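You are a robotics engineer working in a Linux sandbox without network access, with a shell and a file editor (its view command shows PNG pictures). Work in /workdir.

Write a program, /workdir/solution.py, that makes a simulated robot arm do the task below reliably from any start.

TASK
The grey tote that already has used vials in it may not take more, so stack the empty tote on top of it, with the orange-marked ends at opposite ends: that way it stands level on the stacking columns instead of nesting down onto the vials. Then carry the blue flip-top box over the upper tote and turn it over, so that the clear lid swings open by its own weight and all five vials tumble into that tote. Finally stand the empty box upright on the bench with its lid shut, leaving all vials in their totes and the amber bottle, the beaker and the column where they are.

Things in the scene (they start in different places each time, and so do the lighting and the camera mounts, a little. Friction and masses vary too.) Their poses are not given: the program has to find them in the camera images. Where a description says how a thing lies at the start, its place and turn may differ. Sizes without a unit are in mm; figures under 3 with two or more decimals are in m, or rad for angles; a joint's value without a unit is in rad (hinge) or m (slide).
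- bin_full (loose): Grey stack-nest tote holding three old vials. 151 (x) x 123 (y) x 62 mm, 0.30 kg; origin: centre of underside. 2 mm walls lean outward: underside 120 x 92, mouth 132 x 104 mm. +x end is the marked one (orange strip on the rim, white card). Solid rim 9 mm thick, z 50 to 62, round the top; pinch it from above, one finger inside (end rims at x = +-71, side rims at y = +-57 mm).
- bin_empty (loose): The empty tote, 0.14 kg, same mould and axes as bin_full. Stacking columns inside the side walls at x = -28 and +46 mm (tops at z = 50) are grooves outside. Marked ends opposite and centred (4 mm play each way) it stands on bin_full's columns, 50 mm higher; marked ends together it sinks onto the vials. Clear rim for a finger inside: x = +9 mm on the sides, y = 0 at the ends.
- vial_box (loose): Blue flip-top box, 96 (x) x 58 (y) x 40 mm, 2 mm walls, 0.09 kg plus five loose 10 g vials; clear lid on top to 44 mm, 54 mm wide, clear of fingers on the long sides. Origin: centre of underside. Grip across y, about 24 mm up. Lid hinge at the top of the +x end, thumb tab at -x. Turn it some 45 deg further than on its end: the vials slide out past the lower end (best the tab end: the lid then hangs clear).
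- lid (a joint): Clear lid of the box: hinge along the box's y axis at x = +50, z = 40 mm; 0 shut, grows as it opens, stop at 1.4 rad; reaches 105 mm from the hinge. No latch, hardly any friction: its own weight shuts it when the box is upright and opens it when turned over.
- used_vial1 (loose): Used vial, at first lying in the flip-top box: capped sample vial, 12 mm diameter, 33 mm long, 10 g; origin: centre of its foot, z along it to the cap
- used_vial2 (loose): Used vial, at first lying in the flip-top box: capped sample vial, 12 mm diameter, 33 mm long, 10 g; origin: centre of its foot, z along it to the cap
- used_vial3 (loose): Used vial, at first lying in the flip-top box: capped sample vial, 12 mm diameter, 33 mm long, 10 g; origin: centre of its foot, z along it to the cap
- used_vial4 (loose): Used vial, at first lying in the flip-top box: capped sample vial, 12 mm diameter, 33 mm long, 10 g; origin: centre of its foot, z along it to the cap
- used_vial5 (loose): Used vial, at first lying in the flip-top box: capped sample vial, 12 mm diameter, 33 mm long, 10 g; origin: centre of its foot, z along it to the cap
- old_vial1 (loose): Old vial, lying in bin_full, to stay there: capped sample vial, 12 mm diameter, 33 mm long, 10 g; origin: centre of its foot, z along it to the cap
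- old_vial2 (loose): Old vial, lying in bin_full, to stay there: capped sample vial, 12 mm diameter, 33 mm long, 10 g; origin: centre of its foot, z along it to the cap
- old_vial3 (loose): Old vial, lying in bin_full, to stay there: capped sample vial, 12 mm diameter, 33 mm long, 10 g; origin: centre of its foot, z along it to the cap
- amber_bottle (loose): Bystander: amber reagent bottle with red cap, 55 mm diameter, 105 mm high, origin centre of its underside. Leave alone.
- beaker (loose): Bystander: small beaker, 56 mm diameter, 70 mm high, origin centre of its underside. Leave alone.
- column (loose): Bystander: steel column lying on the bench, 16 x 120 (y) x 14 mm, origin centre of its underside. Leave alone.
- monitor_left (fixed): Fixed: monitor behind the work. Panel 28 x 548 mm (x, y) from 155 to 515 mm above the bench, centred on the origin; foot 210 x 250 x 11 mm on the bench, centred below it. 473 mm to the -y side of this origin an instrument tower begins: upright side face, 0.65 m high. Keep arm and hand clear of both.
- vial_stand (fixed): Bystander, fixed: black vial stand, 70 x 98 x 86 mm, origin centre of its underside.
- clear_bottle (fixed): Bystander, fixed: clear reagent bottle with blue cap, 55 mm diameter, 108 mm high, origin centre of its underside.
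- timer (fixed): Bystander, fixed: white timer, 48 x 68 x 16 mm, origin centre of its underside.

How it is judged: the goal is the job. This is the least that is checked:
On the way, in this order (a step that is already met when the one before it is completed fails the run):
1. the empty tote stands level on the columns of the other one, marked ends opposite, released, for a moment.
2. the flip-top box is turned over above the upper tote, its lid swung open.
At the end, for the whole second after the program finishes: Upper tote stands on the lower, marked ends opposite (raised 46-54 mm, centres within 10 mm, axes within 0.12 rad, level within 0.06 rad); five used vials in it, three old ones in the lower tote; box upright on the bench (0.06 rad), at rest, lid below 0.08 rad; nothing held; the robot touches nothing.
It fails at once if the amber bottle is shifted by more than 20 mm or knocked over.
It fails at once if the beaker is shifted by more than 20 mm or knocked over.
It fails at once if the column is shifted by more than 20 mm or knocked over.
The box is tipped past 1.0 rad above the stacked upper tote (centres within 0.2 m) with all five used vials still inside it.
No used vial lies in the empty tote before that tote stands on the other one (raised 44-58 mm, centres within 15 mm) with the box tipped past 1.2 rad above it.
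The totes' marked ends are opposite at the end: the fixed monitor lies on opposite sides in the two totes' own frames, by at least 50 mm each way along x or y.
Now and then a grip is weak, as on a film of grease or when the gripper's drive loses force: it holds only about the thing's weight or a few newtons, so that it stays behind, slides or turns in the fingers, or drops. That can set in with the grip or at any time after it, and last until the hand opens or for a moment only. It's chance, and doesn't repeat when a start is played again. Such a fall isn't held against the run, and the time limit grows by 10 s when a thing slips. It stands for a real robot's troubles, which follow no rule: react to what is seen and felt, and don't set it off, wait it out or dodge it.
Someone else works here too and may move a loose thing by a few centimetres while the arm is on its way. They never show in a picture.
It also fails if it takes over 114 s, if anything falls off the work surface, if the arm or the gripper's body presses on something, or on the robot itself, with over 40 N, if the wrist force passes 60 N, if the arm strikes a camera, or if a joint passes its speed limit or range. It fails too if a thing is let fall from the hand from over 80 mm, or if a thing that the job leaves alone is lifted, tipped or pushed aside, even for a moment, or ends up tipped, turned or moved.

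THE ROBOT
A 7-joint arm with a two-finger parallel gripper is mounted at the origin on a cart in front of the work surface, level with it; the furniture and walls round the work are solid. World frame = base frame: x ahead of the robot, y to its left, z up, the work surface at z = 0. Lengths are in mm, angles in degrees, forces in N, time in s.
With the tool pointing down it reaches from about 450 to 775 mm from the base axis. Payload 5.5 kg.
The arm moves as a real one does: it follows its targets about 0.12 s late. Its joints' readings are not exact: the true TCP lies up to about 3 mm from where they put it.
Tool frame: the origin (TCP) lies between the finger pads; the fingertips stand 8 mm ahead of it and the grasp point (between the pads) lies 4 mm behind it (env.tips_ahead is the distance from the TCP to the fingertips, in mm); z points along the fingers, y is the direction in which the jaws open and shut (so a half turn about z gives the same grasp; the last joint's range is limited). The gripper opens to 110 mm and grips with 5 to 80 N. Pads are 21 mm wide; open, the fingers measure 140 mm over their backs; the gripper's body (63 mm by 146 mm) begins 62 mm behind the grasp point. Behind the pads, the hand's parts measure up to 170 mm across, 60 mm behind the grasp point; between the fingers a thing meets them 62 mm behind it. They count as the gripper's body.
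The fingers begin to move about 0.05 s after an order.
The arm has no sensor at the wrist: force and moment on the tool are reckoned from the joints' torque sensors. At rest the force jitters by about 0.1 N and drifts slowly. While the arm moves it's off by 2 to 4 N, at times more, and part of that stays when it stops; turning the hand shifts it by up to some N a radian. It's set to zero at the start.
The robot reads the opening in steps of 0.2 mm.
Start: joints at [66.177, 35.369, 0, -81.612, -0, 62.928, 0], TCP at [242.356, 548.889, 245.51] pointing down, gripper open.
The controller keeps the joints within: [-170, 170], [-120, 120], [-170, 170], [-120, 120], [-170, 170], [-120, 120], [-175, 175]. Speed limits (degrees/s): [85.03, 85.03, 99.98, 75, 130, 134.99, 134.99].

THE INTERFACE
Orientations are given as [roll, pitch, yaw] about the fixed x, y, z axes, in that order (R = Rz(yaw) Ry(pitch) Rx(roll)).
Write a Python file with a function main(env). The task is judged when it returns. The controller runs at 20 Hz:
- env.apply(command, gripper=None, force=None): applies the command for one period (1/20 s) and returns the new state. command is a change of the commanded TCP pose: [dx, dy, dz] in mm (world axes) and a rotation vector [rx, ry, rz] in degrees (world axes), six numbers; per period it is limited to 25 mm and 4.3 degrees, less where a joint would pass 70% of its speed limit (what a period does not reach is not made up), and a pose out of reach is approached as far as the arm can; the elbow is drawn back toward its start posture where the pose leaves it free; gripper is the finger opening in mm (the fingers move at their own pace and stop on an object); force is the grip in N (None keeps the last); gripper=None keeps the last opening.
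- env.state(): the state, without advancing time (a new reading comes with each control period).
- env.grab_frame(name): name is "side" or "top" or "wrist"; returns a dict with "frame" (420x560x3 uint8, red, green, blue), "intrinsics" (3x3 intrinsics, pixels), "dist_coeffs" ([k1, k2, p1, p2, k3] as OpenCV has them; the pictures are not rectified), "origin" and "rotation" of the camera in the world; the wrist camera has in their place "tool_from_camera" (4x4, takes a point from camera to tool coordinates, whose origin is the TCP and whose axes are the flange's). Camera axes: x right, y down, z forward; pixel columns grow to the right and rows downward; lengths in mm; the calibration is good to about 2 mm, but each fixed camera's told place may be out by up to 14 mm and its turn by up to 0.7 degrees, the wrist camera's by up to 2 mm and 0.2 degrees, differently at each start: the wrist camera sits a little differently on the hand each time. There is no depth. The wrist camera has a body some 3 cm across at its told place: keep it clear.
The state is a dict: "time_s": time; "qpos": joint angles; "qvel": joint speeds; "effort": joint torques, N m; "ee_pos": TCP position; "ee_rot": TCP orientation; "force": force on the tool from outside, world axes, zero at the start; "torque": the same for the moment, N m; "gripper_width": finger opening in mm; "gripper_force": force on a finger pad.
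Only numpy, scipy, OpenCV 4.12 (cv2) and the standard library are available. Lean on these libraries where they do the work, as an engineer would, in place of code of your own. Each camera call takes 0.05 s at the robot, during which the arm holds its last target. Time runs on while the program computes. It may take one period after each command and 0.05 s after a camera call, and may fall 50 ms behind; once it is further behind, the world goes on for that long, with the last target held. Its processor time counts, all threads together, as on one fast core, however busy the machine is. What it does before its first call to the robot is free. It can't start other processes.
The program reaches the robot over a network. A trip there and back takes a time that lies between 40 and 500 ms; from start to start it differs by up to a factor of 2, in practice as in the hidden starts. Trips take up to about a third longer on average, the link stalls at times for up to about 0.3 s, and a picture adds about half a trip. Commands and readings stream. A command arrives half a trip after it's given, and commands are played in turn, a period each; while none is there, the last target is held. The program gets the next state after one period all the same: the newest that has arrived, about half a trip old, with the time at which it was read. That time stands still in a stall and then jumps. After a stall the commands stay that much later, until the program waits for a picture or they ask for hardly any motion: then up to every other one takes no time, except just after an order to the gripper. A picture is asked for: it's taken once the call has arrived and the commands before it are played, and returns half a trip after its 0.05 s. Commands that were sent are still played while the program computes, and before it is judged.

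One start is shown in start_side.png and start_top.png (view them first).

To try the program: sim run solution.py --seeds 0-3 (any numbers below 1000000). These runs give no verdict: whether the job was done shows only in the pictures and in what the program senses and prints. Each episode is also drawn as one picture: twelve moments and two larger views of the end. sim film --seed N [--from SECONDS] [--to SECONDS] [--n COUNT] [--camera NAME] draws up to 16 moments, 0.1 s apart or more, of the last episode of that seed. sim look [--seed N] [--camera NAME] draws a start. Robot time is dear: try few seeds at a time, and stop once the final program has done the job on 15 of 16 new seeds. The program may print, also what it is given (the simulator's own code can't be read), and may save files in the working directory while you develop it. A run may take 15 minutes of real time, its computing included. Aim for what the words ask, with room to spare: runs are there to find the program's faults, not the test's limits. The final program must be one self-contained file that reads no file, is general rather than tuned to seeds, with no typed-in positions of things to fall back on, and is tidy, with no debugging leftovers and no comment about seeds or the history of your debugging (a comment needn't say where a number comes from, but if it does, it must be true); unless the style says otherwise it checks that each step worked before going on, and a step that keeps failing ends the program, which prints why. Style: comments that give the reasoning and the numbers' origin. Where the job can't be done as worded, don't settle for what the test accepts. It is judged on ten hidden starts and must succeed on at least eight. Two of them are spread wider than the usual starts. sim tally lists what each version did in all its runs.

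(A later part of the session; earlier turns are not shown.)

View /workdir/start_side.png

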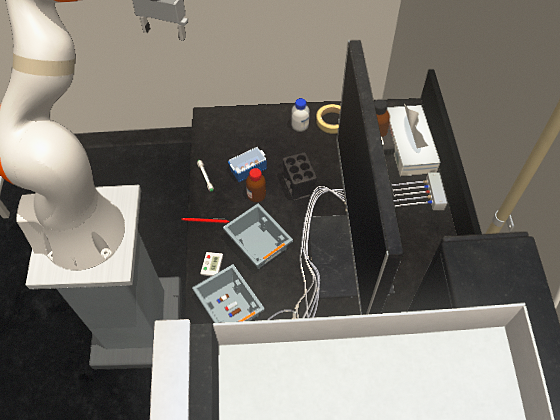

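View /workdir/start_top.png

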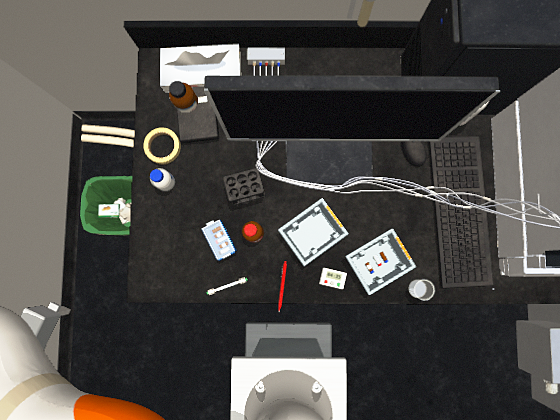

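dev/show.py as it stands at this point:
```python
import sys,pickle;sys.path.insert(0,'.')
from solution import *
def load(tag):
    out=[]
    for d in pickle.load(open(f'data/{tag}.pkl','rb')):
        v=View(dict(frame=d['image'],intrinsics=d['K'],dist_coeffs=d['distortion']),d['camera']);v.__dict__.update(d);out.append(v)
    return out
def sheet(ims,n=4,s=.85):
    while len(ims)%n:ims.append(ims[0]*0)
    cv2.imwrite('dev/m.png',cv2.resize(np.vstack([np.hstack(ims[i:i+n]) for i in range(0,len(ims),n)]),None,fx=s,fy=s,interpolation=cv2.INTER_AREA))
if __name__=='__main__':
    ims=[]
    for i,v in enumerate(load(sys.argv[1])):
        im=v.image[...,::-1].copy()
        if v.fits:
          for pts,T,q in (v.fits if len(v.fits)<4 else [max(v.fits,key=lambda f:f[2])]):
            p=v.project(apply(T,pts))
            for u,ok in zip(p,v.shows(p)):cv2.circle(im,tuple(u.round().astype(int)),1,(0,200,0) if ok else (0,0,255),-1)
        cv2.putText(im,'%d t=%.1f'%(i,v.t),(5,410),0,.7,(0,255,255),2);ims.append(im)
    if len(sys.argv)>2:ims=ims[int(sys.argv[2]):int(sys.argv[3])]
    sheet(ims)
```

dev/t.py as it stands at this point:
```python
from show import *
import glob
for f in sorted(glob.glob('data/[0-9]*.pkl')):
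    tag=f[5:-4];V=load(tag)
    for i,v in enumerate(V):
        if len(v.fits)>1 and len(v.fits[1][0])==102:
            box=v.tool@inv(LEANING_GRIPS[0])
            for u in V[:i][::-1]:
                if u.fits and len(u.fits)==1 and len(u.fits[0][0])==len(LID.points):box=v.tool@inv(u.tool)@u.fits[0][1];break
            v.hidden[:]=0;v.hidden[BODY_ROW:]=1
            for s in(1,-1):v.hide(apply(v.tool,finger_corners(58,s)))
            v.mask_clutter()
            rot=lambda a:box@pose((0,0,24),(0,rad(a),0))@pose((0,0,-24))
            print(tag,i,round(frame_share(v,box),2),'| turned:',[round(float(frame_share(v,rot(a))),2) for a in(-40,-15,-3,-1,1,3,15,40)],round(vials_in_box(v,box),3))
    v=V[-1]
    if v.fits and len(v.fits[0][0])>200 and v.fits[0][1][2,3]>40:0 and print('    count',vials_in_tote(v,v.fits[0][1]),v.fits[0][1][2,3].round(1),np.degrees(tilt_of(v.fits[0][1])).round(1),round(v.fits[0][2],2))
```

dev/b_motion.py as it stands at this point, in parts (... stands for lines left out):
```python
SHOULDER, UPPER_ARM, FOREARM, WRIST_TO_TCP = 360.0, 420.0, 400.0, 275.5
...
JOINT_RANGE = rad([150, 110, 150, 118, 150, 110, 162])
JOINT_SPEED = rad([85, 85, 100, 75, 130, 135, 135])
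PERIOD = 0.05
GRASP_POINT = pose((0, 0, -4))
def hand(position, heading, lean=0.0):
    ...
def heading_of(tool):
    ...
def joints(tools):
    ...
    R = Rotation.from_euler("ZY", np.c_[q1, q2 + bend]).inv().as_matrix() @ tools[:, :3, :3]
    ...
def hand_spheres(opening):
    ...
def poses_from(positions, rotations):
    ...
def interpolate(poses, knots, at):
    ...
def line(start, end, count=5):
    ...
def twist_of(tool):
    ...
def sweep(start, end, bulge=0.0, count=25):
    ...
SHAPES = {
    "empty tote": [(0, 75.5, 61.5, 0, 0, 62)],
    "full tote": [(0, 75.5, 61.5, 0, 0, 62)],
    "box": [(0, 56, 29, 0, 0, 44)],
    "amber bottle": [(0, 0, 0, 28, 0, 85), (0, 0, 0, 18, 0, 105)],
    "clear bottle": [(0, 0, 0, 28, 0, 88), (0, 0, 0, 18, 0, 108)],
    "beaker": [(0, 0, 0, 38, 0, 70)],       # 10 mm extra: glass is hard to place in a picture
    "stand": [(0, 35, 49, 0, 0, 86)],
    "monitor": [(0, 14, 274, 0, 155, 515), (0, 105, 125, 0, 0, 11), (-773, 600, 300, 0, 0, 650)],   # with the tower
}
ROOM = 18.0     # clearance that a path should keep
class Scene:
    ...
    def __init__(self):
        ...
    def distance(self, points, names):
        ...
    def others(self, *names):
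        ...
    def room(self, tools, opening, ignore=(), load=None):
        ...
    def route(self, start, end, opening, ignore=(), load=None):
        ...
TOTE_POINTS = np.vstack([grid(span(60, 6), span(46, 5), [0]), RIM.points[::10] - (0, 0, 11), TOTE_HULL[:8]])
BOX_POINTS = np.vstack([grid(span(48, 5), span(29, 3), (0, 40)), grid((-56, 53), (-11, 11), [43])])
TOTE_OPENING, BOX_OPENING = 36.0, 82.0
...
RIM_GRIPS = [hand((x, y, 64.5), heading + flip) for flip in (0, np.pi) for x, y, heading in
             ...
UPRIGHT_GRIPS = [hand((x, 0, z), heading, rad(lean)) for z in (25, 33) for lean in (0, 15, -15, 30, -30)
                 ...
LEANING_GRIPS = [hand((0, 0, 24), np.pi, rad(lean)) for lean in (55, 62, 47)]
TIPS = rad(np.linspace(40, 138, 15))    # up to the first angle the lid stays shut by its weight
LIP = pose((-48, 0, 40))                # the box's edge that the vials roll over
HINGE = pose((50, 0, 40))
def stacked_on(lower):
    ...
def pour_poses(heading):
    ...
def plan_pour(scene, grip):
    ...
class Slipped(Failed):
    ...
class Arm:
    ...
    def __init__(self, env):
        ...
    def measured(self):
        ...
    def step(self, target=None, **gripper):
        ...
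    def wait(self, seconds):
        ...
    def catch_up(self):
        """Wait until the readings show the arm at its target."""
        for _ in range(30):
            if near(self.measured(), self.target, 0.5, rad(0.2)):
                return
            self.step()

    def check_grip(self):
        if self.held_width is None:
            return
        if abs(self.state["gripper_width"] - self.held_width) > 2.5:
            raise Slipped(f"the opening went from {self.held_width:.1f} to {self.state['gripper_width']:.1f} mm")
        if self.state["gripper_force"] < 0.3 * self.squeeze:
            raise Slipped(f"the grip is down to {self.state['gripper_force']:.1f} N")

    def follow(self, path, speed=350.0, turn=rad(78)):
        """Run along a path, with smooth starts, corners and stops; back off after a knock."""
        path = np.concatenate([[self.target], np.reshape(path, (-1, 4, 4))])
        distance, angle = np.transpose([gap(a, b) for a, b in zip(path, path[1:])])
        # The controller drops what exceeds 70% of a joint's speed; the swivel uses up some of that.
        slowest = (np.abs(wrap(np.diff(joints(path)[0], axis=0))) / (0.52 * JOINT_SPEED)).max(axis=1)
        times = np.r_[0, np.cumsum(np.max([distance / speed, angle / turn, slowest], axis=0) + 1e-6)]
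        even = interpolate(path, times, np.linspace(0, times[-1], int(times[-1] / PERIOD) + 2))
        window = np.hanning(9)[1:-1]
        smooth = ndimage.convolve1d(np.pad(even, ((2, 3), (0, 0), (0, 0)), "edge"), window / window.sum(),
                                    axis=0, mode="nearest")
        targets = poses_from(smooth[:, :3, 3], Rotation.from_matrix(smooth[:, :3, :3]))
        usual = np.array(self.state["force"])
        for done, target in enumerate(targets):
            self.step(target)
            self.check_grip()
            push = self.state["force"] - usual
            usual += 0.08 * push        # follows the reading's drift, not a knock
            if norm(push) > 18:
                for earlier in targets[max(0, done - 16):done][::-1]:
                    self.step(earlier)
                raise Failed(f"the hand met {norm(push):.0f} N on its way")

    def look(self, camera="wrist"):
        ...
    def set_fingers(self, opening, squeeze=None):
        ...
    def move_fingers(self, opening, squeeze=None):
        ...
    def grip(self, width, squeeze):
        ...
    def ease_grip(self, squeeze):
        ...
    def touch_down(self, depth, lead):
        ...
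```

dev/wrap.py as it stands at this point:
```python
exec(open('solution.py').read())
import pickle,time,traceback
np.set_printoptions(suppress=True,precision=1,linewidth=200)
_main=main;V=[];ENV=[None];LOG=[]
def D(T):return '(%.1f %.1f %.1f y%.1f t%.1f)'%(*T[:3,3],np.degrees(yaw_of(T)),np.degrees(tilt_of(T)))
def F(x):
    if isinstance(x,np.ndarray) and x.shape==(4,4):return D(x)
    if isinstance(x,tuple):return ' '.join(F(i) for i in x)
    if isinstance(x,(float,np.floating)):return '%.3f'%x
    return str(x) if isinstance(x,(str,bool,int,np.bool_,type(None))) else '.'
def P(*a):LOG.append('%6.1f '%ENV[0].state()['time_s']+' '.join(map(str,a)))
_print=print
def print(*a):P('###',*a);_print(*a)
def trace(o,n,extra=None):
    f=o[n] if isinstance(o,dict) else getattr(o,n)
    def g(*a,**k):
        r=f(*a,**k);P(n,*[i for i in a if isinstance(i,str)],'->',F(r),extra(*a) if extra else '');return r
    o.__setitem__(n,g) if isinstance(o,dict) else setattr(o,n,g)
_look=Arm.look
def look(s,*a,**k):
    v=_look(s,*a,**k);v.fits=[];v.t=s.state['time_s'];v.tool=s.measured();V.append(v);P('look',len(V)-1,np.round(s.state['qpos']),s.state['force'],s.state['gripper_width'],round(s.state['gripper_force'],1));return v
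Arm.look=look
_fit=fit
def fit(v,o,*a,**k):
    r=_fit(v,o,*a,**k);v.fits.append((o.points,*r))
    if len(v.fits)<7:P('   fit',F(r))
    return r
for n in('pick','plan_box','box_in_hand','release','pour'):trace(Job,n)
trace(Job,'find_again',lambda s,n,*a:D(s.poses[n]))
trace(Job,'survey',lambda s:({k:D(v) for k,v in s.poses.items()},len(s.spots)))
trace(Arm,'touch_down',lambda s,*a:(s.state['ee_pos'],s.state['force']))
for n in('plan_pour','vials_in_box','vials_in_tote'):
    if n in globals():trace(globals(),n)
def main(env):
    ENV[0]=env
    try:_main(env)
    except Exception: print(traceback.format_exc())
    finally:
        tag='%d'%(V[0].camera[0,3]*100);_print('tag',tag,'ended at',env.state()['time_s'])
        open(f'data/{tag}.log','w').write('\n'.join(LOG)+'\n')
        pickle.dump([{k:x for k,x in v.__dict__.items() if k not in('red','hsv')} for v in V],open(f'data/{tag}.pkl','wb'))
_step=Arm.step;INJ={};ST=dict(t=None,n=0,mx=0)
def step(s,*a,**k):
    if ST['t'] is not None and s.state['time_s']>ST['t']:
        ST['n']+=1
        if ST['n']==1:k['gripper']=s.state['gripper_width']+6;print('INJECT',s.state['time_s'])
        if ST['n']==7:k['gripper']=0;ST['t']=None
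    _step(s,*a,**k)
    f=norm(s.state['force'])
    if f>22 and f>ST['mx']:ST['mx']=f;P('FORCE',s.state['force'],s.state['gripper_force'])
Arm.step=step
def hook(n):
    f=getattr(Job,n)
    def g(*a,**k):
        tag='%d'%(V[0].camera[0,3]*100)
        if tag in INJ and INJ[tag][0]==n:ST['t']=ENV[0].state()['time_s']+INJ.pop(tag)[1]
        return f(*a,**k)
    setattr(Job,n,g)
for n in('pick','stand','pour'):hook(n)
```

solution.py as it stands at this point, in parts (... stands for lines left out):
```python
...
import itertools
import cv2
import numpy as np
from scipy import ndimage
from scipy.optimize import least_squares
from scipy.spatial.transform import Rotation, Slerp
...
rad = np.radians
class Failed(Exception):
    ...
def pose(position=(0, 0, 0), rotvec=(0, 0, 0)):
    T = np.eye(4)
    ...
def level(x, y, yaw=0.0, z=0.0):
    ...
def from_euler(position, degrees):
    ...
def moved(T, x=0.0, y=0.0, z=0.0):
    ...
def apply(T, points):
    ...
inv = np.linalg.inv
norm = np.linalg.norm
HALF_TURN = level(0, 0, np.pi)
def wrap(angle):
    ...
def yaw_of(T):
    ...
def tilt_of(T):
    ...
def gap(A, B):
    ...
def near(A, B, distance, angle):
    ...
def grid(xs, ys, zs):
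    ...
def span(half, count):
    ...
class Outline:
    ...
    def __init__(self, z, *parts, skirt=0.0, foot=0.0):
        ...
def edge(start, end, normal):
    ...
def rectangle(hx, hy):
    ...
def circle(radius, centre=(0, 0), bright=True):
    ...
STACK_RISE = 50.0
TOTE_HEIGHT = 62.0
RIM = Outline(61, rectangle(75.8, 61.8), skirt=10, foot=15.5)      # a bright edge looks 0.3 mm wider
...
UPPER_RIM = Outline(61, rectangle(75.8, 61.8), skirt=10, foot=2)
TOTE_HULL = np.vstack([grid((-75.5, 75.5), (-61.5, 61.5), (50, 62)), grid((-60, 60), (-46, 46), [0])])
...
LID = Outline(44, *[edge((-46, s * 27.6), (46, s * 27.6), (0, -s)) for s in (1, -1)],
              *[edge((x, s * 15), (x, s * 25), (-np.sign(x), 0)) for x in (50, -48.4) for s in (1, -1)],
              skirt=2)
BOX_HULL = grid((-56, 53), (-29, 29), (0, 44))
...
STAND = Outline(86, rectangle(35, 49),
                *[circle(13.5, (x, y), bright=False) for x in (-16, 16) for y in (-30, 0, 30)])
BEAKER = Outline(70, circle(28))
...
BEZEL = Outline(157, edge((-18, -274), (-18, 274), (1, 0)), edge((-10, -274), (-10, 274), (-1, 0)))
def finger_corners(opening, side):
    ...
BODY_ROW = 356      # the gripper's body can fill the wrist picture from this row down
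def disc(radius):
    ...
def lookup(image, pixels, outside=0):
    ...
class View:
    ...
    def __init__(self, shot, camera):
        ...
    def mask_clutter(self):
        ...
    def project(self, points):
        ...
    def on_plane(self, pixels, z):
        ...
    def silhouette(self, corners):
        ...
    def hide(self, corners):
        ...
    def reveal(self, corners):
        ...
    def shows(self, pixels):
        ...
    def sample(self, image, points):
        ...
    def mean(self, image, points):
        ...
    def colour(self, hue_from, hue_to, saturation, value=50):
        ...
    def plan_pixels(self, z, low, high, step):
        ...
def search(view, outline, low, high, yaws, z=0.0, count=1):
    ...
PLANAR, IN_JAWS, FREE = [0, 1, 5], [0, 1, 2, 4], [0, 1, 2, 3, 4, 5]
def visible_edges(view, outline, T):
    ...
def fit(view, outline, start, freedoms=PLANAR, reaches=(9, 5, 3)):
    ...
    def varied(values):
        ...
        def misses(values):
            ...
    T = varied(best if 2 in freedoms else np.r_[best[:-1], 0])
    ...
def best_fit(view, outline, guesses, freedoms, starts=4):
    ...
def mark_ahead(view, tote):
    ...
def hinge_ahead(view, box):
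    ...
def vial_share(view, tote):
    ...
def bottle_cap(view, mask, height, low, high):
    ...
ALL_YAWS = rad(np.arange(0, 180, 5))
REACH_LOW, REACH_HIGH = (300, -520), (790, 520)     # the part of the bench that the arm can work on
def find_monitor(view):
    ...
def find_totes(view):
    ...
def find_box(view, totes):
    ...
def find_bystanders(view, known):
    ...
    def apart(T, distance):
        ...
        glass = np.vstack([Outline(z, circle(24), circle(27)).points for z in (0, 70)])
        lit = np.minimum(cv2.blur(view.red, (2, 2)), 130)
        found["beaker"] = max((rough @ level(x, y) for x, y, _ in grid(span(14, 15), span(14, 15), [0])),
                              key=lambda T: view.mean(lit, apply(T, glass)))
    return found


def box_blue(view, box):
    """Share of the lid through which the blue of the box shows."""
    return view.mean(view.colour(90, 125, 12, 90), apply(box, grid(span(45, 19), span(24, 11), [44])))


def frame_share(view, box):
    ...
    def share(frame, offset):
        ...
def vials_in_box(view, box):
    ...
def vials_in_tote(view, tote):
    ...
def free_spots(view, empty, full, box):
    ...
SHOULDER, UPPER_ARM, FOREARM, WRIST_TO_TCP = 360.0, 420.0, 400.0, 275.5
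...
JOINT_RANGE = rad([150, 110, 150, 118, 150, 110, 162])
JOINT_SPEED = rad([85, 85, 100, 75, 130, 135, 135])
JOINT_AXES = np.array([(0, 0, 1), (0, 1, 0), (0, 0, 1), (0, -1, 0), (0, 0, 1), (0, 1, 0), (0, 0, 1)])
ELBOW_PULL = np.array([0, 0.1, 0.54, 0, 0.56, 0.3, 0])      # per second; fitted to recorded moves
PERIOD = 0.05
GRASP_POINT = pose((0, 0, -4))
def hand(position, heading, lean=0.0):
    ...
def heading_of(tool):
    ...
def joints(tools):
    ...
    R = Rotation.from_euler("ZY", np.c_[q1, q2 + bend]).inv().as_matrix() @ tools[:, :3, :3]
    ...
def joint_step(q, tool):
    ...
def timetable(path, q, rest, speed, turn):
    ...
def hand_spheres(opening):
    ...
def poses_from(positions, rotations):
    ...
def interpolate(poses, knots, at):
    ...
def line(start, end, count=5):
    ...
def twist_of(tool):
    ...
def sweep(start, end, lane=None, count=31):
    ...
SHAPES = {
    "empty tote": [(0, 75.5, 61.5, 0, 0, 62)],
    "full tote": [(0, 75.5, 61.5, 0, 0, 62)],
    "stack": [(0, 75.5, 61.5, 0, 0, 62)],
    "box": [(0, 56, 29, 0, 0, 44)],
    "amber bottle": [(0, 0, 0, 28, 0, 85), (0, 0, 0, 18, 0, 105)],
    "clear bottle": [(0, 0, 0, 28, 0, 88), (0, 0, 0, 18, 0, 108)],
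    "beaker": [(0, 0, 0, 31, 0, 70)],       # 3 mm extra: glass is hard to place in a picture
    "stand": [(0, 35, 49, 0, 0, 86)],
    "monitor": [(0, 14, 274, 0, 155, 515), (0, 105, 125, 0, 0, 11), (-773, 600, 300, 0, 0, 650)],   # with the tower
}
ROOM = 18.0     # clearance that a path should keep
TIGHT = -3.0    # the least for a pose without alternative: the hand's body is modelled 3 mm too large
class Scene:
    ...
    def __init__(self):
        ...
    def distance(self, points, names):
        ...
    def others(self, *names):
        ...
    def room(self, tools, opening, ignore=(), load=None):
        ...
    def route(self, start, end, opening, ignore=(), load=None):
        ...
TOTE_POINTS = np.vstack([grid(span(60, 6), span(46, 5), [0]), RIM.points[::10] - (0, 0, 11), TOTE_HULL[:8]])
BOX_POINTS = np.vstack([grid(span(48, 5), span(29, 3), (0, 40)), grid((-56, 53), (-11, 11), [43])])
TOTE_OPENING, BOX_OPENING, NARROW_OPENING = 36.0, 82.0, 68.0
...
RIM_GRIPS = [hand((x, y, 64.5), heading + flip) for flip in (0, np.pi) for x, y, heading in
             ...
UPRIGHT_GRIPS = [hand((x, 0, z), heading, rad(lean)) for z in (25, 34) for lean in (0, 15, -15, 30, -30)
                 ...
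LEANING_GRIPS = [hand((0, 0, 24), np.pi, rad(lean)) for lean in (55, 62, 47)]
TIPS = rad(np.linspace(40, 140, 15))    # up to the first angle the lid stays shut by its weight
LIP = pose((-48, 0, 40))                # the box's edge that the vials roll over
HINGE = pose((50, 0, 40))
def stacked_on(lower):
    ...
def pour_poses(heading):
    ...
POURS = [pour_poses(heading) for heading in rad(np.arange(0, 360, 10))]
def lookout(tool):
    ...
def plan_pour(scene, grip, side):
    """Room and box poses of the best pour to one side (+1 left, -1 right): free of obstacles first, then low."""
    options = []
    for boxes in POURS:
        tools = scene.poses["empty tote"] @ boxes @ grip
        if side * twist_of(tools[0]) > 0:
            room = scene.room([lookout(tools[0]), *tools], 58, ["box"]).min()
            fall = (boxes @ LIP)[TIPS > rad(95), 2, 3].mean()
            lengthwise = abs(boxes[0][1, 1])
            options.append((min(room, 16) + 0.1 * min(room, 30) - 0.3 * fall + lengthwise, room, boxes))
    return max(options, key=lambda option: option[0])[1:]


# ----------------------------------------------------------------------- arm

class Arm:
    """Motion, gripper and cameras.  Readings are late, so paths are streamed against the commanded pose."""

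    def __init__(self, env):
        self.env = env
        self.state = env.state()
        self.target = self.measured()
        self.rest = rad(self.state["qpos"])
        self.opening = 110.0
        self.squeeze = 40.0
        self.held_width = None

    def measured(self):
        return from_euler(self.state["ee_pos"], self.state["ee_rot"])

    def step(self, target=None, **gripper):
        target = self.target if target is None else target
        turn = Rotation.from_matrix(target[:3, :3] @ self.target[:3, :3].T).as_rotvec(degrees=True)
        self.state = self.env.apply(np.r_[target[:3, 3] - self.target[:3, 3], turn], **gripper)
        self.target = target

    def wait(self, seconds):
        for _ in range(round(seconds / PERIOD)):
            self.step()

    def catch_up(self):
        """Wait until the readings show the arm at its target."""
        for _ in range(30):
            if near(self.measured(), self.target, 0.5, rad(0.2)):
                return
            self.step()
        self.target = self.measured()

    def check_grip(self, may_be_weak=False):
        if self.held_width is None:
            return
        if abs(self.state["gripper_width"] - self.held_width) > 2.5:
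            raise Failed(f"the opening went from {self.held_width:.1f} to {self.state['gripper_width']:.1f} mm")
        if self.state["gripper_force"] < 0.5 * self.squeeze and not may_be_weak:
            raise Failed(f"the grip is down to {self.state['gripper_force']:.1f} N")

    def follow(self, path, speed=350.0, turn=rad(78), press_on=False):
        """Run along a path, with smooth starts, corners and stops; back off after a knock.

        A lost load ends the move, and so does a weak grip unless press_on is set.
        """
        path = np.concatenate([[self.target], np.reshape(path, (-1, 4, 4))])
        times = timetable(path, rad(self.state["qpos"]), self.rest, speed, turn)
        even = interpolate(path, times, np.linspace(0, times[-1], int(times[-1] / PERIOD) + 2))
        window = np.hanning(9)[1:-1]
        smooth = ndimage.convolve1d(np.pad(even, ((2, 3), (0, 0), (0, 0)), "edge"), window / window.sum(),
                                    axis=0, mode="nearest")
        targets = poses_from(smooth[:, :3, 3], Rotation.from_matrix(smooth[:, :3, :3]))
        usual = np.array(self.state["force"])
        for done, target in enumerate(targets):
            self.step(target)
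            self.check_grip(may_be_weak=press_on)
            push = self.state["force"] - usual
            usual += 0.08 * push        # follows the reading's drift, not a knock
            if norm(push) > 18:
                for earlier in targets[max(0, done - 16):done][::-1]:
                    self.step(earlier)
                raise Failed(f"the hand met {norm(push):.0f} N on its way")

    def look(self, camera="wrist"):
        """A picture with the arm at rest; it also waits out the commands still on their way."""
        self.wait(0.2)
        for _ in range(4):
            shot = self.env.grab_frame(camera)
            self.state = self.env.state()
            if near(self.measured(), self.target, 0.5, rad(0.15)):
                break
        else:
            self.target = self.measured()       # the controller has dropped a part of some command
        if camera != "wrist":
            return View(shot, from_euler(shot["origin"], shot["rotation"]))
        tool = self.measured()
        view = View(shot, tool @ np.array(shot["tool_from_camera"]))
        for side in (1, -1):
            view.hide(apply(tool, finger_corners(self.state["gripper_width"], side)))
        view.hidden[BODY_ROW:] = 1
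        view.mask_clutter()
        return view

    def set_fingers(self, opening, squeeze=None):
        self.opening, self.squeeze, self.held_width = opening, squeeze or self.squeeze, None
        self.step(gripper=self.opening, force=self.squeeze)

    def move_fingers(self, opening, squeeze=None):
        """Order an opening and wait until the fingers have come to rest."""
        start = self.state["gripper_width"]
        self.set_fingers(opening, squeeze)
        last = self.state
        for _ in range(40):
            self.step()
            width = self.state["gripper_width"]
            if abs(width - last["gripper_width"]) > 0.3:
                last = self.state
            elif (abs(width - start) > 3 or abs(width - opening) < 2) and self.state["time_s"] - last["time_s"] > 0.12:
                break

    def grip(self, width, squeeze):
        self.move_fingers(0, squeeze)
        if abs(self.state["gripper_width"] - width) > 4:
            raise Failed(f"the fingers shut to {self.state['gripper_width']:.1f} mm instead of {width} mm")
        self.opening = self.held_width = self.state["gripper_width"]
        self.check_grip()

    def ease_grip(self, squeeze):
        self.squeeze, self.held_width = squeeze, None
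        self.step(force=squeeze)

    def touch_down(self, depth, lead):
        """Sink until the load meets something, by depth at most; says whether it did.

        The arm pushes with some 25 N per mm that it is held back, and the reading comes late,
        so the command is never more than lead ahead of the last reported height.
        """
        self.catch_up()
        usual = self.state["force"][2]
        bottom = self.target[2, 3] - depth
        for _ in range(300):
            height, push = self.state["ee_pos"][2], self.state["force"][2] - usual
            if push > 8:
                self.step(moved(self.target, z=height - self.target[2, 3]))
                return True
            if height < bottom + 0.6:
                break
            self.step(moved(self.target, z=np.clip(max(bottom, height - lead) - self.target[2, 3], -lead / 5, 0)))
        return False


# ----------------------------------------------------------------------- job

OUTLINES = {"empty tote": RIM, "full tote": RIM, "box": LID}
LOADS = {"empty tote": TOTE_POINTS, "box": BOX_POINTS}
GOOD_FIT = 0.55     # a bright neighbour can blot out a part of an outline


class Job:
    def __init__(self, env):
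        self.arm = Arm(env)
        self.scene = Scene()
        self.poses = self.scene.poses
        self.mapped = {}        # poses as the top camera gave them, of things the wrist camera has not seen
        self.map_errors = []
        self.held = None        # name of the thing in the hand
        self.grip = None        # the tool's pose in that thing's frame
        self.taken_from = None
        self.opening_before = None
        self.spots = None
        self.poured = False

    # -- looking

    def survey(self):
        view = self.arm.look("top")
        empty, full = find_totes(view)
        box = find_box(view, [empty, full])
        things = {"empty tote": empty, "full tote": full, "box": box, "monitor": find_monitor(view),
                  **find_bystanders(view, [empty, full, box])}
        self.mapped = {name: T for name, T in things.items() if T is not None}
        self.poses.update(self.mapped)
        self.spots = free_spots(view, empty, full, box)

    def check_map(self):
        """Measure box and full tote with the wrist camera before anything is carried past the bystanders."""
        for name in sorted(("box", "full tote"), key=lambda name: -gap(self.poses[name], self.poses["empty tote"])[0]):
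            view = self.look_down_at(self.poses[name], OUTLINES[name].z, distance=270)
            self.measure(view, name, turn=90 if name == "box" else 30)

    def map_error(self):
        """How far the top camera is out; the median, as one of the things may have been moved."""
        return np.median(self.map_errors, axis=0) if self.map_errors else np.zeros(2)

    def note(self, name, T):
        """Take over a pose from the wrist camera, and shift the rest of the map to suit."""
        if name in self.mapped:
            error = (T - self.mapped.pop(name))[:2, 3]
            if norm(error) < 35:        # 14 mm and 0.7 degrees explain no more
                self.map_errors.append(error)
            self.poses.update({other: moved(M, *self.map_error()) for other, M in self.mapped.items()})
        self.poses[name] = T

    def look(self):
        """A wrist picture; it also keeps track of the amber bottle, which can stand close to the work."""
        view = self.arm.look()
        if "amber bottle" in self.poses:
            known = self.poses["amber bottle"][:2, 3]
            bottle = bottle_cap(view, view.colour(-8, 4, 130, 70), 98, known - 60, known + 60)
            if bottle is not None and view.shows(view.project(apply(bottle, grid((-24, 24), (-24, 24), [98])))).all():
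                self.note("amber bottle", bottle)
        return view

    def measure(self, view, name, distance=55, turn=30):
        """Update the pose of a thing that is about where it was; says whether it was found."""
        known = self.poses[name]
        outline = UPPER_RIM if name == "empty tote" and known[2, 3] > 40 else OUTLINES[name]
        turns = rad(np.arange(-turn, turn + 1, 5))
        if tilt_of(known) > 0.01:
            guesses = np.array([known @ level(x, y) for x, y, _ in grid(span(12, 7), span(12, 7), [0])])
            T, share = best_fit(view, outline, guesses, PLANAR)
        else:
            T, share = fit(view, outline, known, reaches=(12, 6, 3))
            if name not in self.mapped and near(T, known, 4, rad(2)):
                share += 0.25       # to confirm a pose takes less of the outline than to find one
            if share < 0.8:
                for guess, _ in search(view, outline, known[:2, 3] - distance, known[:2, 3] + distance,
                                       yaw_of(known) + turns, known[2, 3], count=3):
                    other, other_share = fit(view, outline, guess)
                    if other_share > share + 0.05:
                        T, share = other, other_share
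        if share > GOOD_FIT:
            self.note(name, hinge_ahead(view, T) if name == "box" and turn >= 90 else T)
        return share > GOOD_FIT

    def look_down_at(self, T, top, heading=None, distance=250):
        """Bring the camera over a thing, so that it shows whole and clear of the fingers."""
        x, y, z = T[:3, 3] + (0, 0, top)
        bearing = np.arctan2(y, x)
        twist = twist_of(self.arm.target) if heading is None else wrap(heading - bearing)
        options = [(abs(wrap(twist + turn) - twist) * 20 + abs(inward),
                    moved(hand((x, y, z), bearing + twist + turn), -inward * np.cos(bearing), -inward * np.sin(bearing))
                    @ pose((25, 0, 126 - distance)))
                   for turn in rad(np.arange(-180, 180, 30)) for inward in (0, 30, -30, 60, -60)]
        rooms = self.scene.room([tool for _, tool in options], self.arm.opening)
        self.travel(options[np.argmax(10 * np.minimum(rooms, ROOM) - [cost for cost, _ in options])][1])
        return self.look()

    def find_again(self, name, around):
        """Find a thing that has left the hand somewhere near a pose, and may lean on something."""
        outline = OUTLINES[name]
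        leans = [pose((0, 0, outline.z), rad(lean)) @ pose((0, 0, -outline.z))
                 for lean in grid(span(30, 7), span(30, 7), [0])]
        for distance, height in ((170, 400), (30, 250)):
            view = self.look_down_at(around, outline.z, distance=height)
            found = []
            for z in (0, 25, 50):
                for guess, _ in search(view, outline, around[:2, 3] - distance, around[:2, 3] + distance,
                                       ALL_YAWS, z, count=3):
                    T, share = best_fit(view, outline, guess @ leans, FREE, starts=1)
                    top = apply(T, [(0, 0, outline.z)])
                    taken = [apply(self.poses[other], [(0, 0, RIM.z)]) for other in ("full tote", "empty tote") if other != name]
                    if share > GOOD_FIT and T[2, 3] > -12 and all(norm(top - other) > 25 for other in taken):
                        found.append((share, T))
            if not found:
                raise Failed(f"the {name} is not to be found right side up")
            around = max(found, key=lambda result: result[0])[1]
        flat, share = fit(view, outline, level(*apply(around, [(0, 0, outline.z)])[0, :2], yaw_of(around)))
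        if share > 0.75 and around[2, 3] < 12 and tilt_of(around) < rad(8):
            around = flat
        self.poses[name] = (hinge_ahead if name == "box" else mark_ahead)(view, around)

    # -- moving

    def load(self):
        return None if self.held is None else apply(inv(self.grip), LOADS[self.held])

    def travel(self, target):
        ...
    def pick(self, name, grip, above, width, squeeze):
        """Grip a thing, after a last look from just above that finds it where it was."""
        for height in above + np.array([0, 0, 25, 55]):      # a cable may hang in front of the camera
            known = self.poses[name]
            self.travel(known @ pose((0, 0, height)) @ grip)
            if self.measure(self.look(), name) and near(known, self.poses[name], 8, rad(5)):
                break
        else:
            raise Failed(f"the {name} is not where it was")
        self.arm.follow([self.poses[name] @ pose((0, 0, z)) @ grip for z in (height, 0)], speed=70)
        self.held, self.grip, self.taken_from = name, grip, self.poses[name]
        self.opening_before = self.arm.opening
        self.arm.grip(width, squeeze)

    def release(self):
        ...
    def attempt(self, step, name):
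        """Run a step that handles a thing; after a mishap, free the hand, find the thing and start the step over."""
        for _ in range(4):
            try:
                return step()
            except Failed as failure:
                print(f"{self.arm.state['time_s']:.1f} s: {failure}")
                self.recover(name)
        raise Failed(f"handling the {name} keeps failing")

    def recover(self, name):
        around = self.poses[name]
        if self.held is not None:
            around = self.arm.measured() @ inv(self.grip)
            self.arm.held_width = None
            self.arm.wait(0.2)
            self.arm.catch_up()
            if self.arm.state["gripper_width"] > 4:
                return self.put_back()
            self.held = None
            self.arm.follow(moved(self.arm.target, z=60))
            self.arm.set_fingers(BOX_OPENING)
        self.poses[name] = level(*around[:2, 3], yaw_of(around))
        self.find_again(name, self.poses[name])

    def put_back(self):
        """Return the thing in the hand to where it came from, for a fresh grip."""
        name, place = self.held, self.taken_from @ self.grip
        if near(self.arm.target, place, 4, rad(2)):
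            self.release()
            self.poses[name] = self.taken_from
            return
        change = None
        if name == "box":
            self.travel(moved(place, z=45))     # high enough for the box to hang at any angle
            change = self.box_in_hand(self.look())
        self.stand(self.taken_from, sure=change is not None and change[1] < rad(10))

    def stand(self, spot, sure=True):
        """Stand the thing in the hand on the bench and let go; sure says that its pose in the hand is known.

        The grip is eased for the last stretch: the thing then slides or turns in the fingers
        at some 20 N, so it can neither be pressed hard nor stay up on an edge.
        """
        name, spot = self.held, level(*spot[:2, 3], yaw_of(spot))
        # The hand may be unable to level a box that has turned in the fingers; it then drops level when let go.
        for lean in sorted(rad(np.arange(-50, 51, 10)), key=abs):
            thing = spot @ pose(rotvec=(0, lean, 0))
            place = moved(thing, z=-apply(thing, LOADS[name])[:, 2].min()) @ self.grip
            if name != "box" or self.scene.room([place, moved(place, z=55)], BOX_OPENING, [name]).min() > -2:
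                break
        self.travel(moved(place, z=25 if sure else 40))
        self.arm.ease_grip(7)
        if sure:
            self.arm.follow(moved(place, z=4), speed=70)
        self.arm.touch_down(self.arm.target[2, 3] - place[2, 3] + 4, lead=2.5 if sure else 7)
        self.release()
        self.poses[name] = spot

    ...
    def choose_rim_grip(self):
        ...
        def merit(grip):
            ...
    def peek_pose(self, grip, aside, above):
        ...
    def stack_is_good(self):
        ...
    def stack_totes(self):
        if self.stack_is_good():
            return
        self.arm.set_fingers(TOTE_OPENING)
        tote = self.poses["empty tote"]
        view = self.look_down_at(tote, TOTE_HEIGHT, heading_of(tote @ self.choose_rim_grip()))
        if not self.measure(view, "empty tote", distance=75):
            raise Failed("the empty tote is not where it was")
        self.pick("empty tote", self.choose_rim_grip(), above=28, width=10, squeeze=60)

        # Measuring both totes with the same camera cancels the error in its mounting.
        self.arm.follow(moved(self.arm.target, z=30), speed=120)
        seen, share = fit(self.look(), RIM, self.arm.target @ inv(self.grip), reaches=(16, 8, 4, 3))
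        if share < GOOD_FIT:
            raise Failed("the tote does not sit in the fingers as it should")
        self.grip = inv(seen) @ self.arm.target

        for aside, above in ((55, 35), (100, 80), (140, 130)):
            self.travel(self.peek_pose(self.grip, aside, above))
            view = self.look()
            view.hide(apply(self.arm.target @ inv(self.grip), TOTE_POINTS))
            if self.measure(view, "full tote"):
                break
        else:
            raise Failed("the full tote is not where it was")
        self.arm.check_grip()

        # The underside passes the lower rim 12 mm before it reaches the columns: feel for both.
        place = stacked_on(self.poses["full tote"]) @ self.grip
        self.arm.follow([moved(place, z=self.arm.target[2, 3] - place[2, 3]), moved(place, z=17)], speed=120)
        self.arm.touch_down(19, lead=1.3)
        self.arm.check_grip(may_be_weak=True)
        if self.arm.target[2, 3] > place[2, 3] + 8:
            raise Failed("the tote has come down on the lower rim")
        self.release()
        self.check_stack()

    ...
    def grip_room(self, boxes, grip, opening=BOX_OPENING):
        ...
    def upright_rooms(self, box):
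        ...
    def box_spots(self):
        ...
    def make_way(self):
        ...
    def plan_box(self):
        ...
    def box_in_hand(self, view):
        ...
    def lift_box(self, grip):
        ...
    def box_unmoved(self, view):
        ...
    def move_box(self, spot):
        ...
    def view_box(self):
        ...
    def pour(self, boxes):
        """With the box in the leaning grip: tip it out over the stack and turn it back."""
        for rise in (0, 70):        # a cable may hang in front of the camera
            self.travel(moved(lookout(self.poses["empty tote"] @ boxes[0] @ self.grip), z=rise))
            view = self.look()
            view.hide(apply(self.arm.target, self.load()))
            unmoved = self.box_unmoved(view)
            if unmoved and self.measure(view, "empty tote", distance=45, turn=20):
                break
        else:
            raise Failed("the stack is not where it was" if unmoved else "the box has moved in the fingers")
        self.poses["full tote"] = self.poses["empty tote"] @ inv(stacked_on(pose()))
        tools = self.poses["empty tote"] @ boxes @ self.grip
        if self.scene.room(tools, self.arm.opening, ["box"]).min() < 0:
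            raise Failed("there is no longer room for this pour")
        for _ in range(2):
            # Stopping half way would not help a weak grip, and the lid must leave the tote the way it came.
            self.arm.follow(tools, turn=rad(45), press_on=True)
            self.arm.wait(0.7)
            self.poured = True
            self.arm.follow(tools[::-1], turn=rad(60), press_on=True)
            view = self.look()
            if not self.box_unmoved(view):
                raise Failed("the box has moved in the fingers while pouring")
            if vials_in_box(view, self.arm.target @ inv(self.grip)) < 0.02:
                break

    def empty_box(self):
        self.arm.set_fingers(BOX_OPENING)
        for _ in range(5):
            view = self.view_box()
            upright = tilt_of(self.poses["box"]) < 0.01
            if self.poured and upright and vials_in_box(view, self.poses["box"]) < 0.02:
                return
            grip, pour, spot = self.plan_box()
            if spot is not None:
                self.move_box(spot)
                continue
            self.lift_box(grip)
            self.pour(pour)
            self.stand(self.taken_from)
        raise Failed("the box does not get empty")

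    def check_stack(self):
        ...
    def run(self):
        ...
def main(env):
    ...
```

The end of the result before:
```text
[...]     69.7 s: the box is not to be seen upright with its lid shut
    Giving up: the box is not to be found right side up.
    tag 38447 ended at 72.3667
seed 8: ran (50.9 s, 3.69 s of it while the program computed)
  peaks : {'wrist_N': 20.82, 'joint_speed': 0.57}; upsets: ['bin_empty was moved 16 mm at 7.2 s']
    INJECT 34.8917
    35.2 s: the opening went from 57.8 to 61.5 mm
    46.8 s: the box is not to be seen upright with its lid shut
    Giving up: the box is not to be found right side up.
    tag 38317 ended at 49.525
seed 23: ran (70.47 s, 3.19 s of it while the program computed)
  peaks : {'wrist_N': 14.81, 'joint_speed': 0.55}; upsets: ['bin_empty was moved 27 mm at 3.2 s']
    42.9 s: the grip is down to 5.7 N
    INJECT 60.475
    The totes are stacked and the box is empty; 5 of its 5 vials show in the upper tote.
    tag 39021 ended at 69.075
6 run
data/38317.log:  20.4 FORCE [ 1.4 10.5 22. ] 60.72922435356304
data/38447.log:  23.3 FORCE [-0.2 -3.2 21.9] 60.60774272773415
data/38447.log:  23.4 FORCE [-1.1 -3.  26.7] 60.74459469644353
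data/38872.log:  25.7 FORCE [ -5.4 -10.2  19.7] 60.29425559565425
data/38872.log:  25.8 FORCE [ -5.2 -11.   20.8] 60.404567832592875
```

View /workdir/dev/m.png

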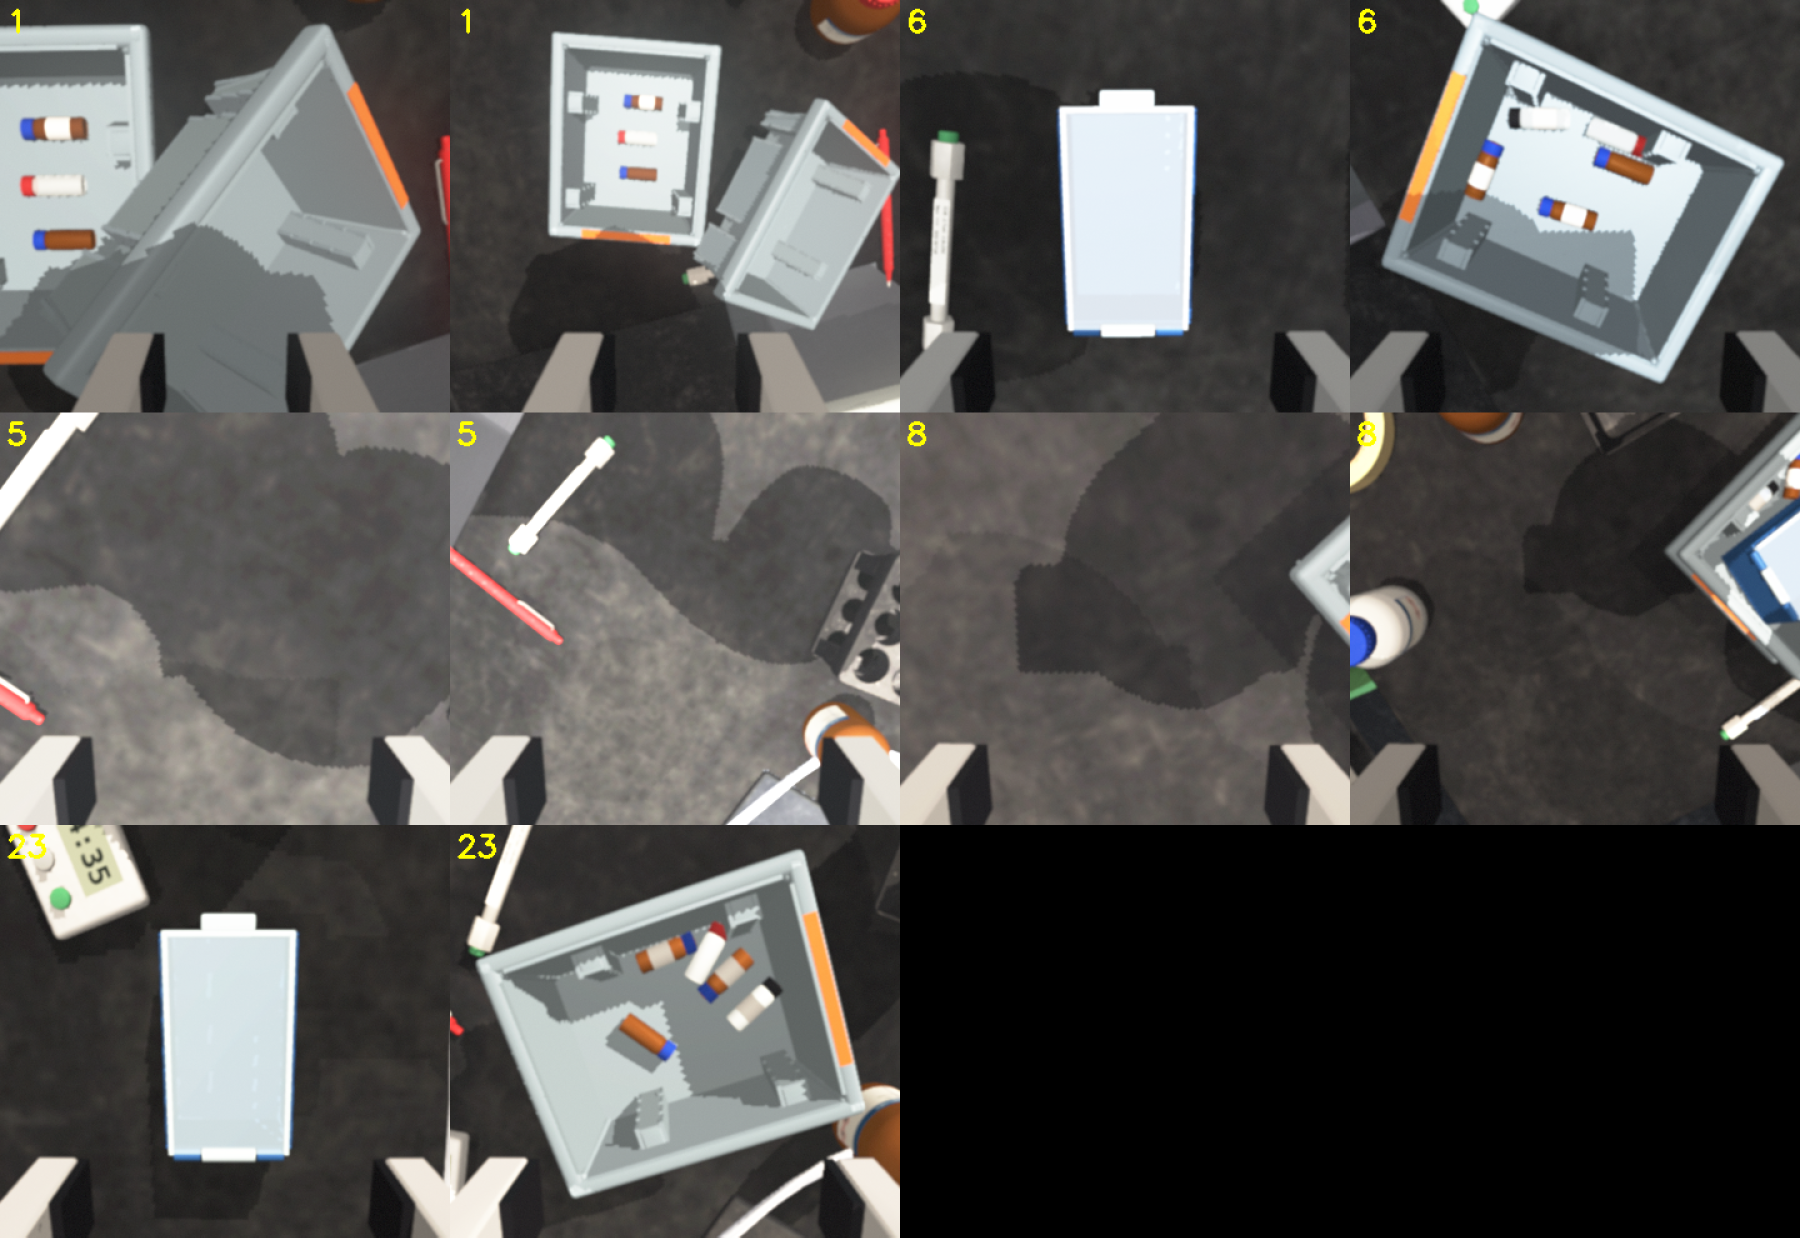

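```bash
cd /workdir; cp data/40371.pkl data/x_lean.pkl; python3 - <<'E'
exec(open('dev/ed.py').read())
B("    def check_grip(","    def follow(",'''    def check_grip(self):
        """A lost load is always a fault; a weak or shifting grip only while it is worth starting over."""
        if self.held_width is None:
            return
        width, force = self.state["gripper_width"], self.state["gripper_force"]
        if width < self.held_width - 4 or (self.must_be_firm and width > self.held_width + 2.5):
            raise Failed(f"the opening went from {self.held_width:.1f} to {width:.1f} mm")
        if self.must_be_firm and force < 0.5 * self.squeeze:
            raise Failed(f"the grip is down to {force:.1f} N")

''')
R(", press_on=False):","):");R("self.check_grip(may_be_weak=press_on)","self.check_grip()")
R('''back off after a knock.

        A lost load ends the move, and so does a weak grip unless press_on is set.
        """''','''back off after a knock."""''')
s=s.replace(", press_on=True)",")")
R('''        for _ in range(2):
            # Stopping half way would not help a weak grip, and the lid must leave the tote the way it came.
''','''        # Stopping half way would not help a weak grip, and the lid must leave the tote the way it came.
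        self.arm.must_be_firm = False
        for _ in range(2):
''')
R('''        self.arm.touch_down(19, lead=1.3)
        self.arm.check_grip(may_be_weak=True)
''','''        self.arm.must_be_firm = False
        self.arm.touch_down(19, lead=1.3)
''')
R('''            height, push =''','''            self.check_grip()
            height, push =''')
R('''        self.held_width = None

    def measured''','''        self.held_width = None
        self.must_be_firm = True

    def measured''')
R('''self.held_width = self.state["gripper_width"]
''','''self.held_width = self.state["gripper_width"]
        self.must_be_firm = True
''')
B("        for _ in range(4):\n            try:","    def put_back",'''        for mishaps in range(5):
            try:
                if mishaps:
                    self.recover(name)
                return step()
            except Failed as failure:
                print(f"{self.arm.state['time_s']:.1f} s: {failure}")
        if self.held is not None:
            self.recover(name)
        raise Failed(f"handling the {name} keeps failing")

    def recover(self, name):
        around = self.poses[name]
        if self.held is not None:
            around = self.arm.measured() @ inv(self.grip)
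            self.arm.must_be_firm = False
            self.arm.wait(0.3)
            self.arm.catch_up()
            width, force = self.arm.state["gripper_width"], self.arm.state["gripper_force"]
            if (width > 5 and force > 0.2) or near(self.arm.target, self.taken_from @ self.grip, 4, rad(2)):
                self.arm.held_width = width
                return self.put_back()
            self.held = self.arm.held_width = None
            self.arm.follow(moved(self.arm.target, z=60))
            self.arm.set_fingers(BOX_OPENING)
        self.poses[name] = level(*around[:2, 3], yaw_of(around))
        self.find_again(name, self.poses[name])

''')
R("to where it came from, for a fresh grip.","to where it came from, allowing for its having slipped.")
R("            self.stand(self.taken_from)\n        raise","            self.put_back()\n        raise")
R("z=25 if sure else 40","z=30 if sure else 40")
R('''        self.arm.follow([self.poses[name] @ pose((0, 0, z))''','''        if abs(self.arm.state["gripper_width"] - self.arm.opening) > 3:
            raise Failed("the fingers have not opened")
        self.arm.follow([self.poses[name] @ pose((0, 0, z))''')
B("    def find_again(","    # -- moving",'''    def find_again(self, name, around):
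        """Find a thing that has left the hand somewhere near a pose: from high up, then from close by."""
        outline = OUTLINES[name]
        totes = [self.poses[other] for other in ("full tote", "empty tote") if other != name]
        for distance, height in ((170, 400), (30, 280)):
            view = self.look_down_at(around, outline.z, distance=height)
            found = find_fallen(view, outline, around, distance, totes)
            if found is None:
                raise Failed(f"the {name} is not to be found right side up")
            around = found
        flat, share = fit(view, outline, level(*apply(around, [(0, 0, outline.z)])[0, :2], yaw_of(around)))
        if share > 0.75 and around[2, 3] < 9 and tilt_of(around) < rad(5):
            around = flat
        self.mapped.pop(name, None)
        self.poses[name] = (hinge_ahead if name == "box" else mark_ahead)(view, around)

''')
R("x, y, z = T[:3, 3] + (0, 0, top)","x, y, z = apply(T, [(0, 0, top)])[0]")
R('''def box_blue(''','''def find_fallen(view, outline, around, distance, totes):
    """Pose of a thing near a pose that may lean on something and is none of the given totes, or None."""
    pivot = pose((0, 0, outline.z))
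    leans = [pivot @ pose(rotvec=rad(lean)) @ inv(pivot) for lean in grid(span(30, 7), span(30, 7), [0])]
    centre = (around @ pivot)[:2, 3]
    fits = [fit(view, outline, around, FREE, (16, 8, 4, 3))]
    for z in (0, 25, 50):
        fits += [best_fit(view, outline, guess @ leans, FREE, starts=1)
                 for guess, _ in search(view, outline, centre - distance, centre + distance, ALL_YAWS, z, count=3)]

    def plausible(T):
        filled = view.mean(view.solid, apply(T, outline.points * (0.7, 0.7, 1))) > 0.8
        return filled and T[2, 3] > -12 and all(gap(T @ pivot, moved(tote, z=RIM.z))[0] > 25 for tote in totes)

    fits = [(T, share) for T, share in fits if share > 0.62 and plausible(T)]
    return max(fits, key=lambda result: result[1])[0] if fits else None


def box_blue(''')
W()
E
sed -i "s/if ST\['t'\] is not None and s.state\['time_s'\]>ST\['t'\]:/if ST['t'] is not None and s.state['time_s']>ST['t'] and (ST['n'] or s.held_width):/; s/ST\['n'\]==7/ST['n']==4/" dev/wrap.py
cat > dev/t.py <<'E'
from show import *
import time
V=load('x_lean');v=V[-1];c=v.on_plane([[390,170]],61)[0];full=level(*v.on_plane([[245,110]],61)[0,:2]);t=time.time()
T=find_fallen(v,RIM,level(*c[:2]),170,[full]);print(T,time.time()-t)
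E
python3 dev/t.py; grep -h -B12 'grip is down' data/*.log | grep -e 'pick' -e 'grip is'
```

```text
None 1.0079987049102783
  31.3 pick box -> None 
  31.7 ### 31.7 s: the grip is down to 13.8 N
  40.9 pick box -> None 
  40.9 ### 40.9 s: the grip is down to 7.5 N
  57.2 pick box -> None 
  60.3 ### 60.3 s: the grip is down to 0.0 N
  46.5 pick box -> None 
  46.6 ### 46.6 s: the grip is down to 18.9 N
  42.8 pick box -> None 
  42.9 ### 42.9 s: the grip is down to 5.7 N
  25.2 pick box -> None 
  25.2 ### 25.2 s: the grip is down to 12.7 N
  31.4 pick box -> None 
  33.6 ### 33.6 s: the grip is down to 10.0 N
  25.3 pick box -> None 
  25.4 ### 25.4 s: the grip is down to 9.1 N
  28.6 pick box -> None 
  28.6 ### 28.6 s: the grip is down to 9.5 N
   8.8 pick empty tote -> None 
   9.0 ### 9.0 s: the grip is down to 11.9 N
  50.7 pick box -> None 
  50.7 ### 50.7 s: the grip is down to 18.4 N
  50.0 ### 50.0 s: the grip is down to 8.5 N
  46.9 pick box -> None 
  47.0 ### 47.0 s: the grip is down to 11.8 N
```

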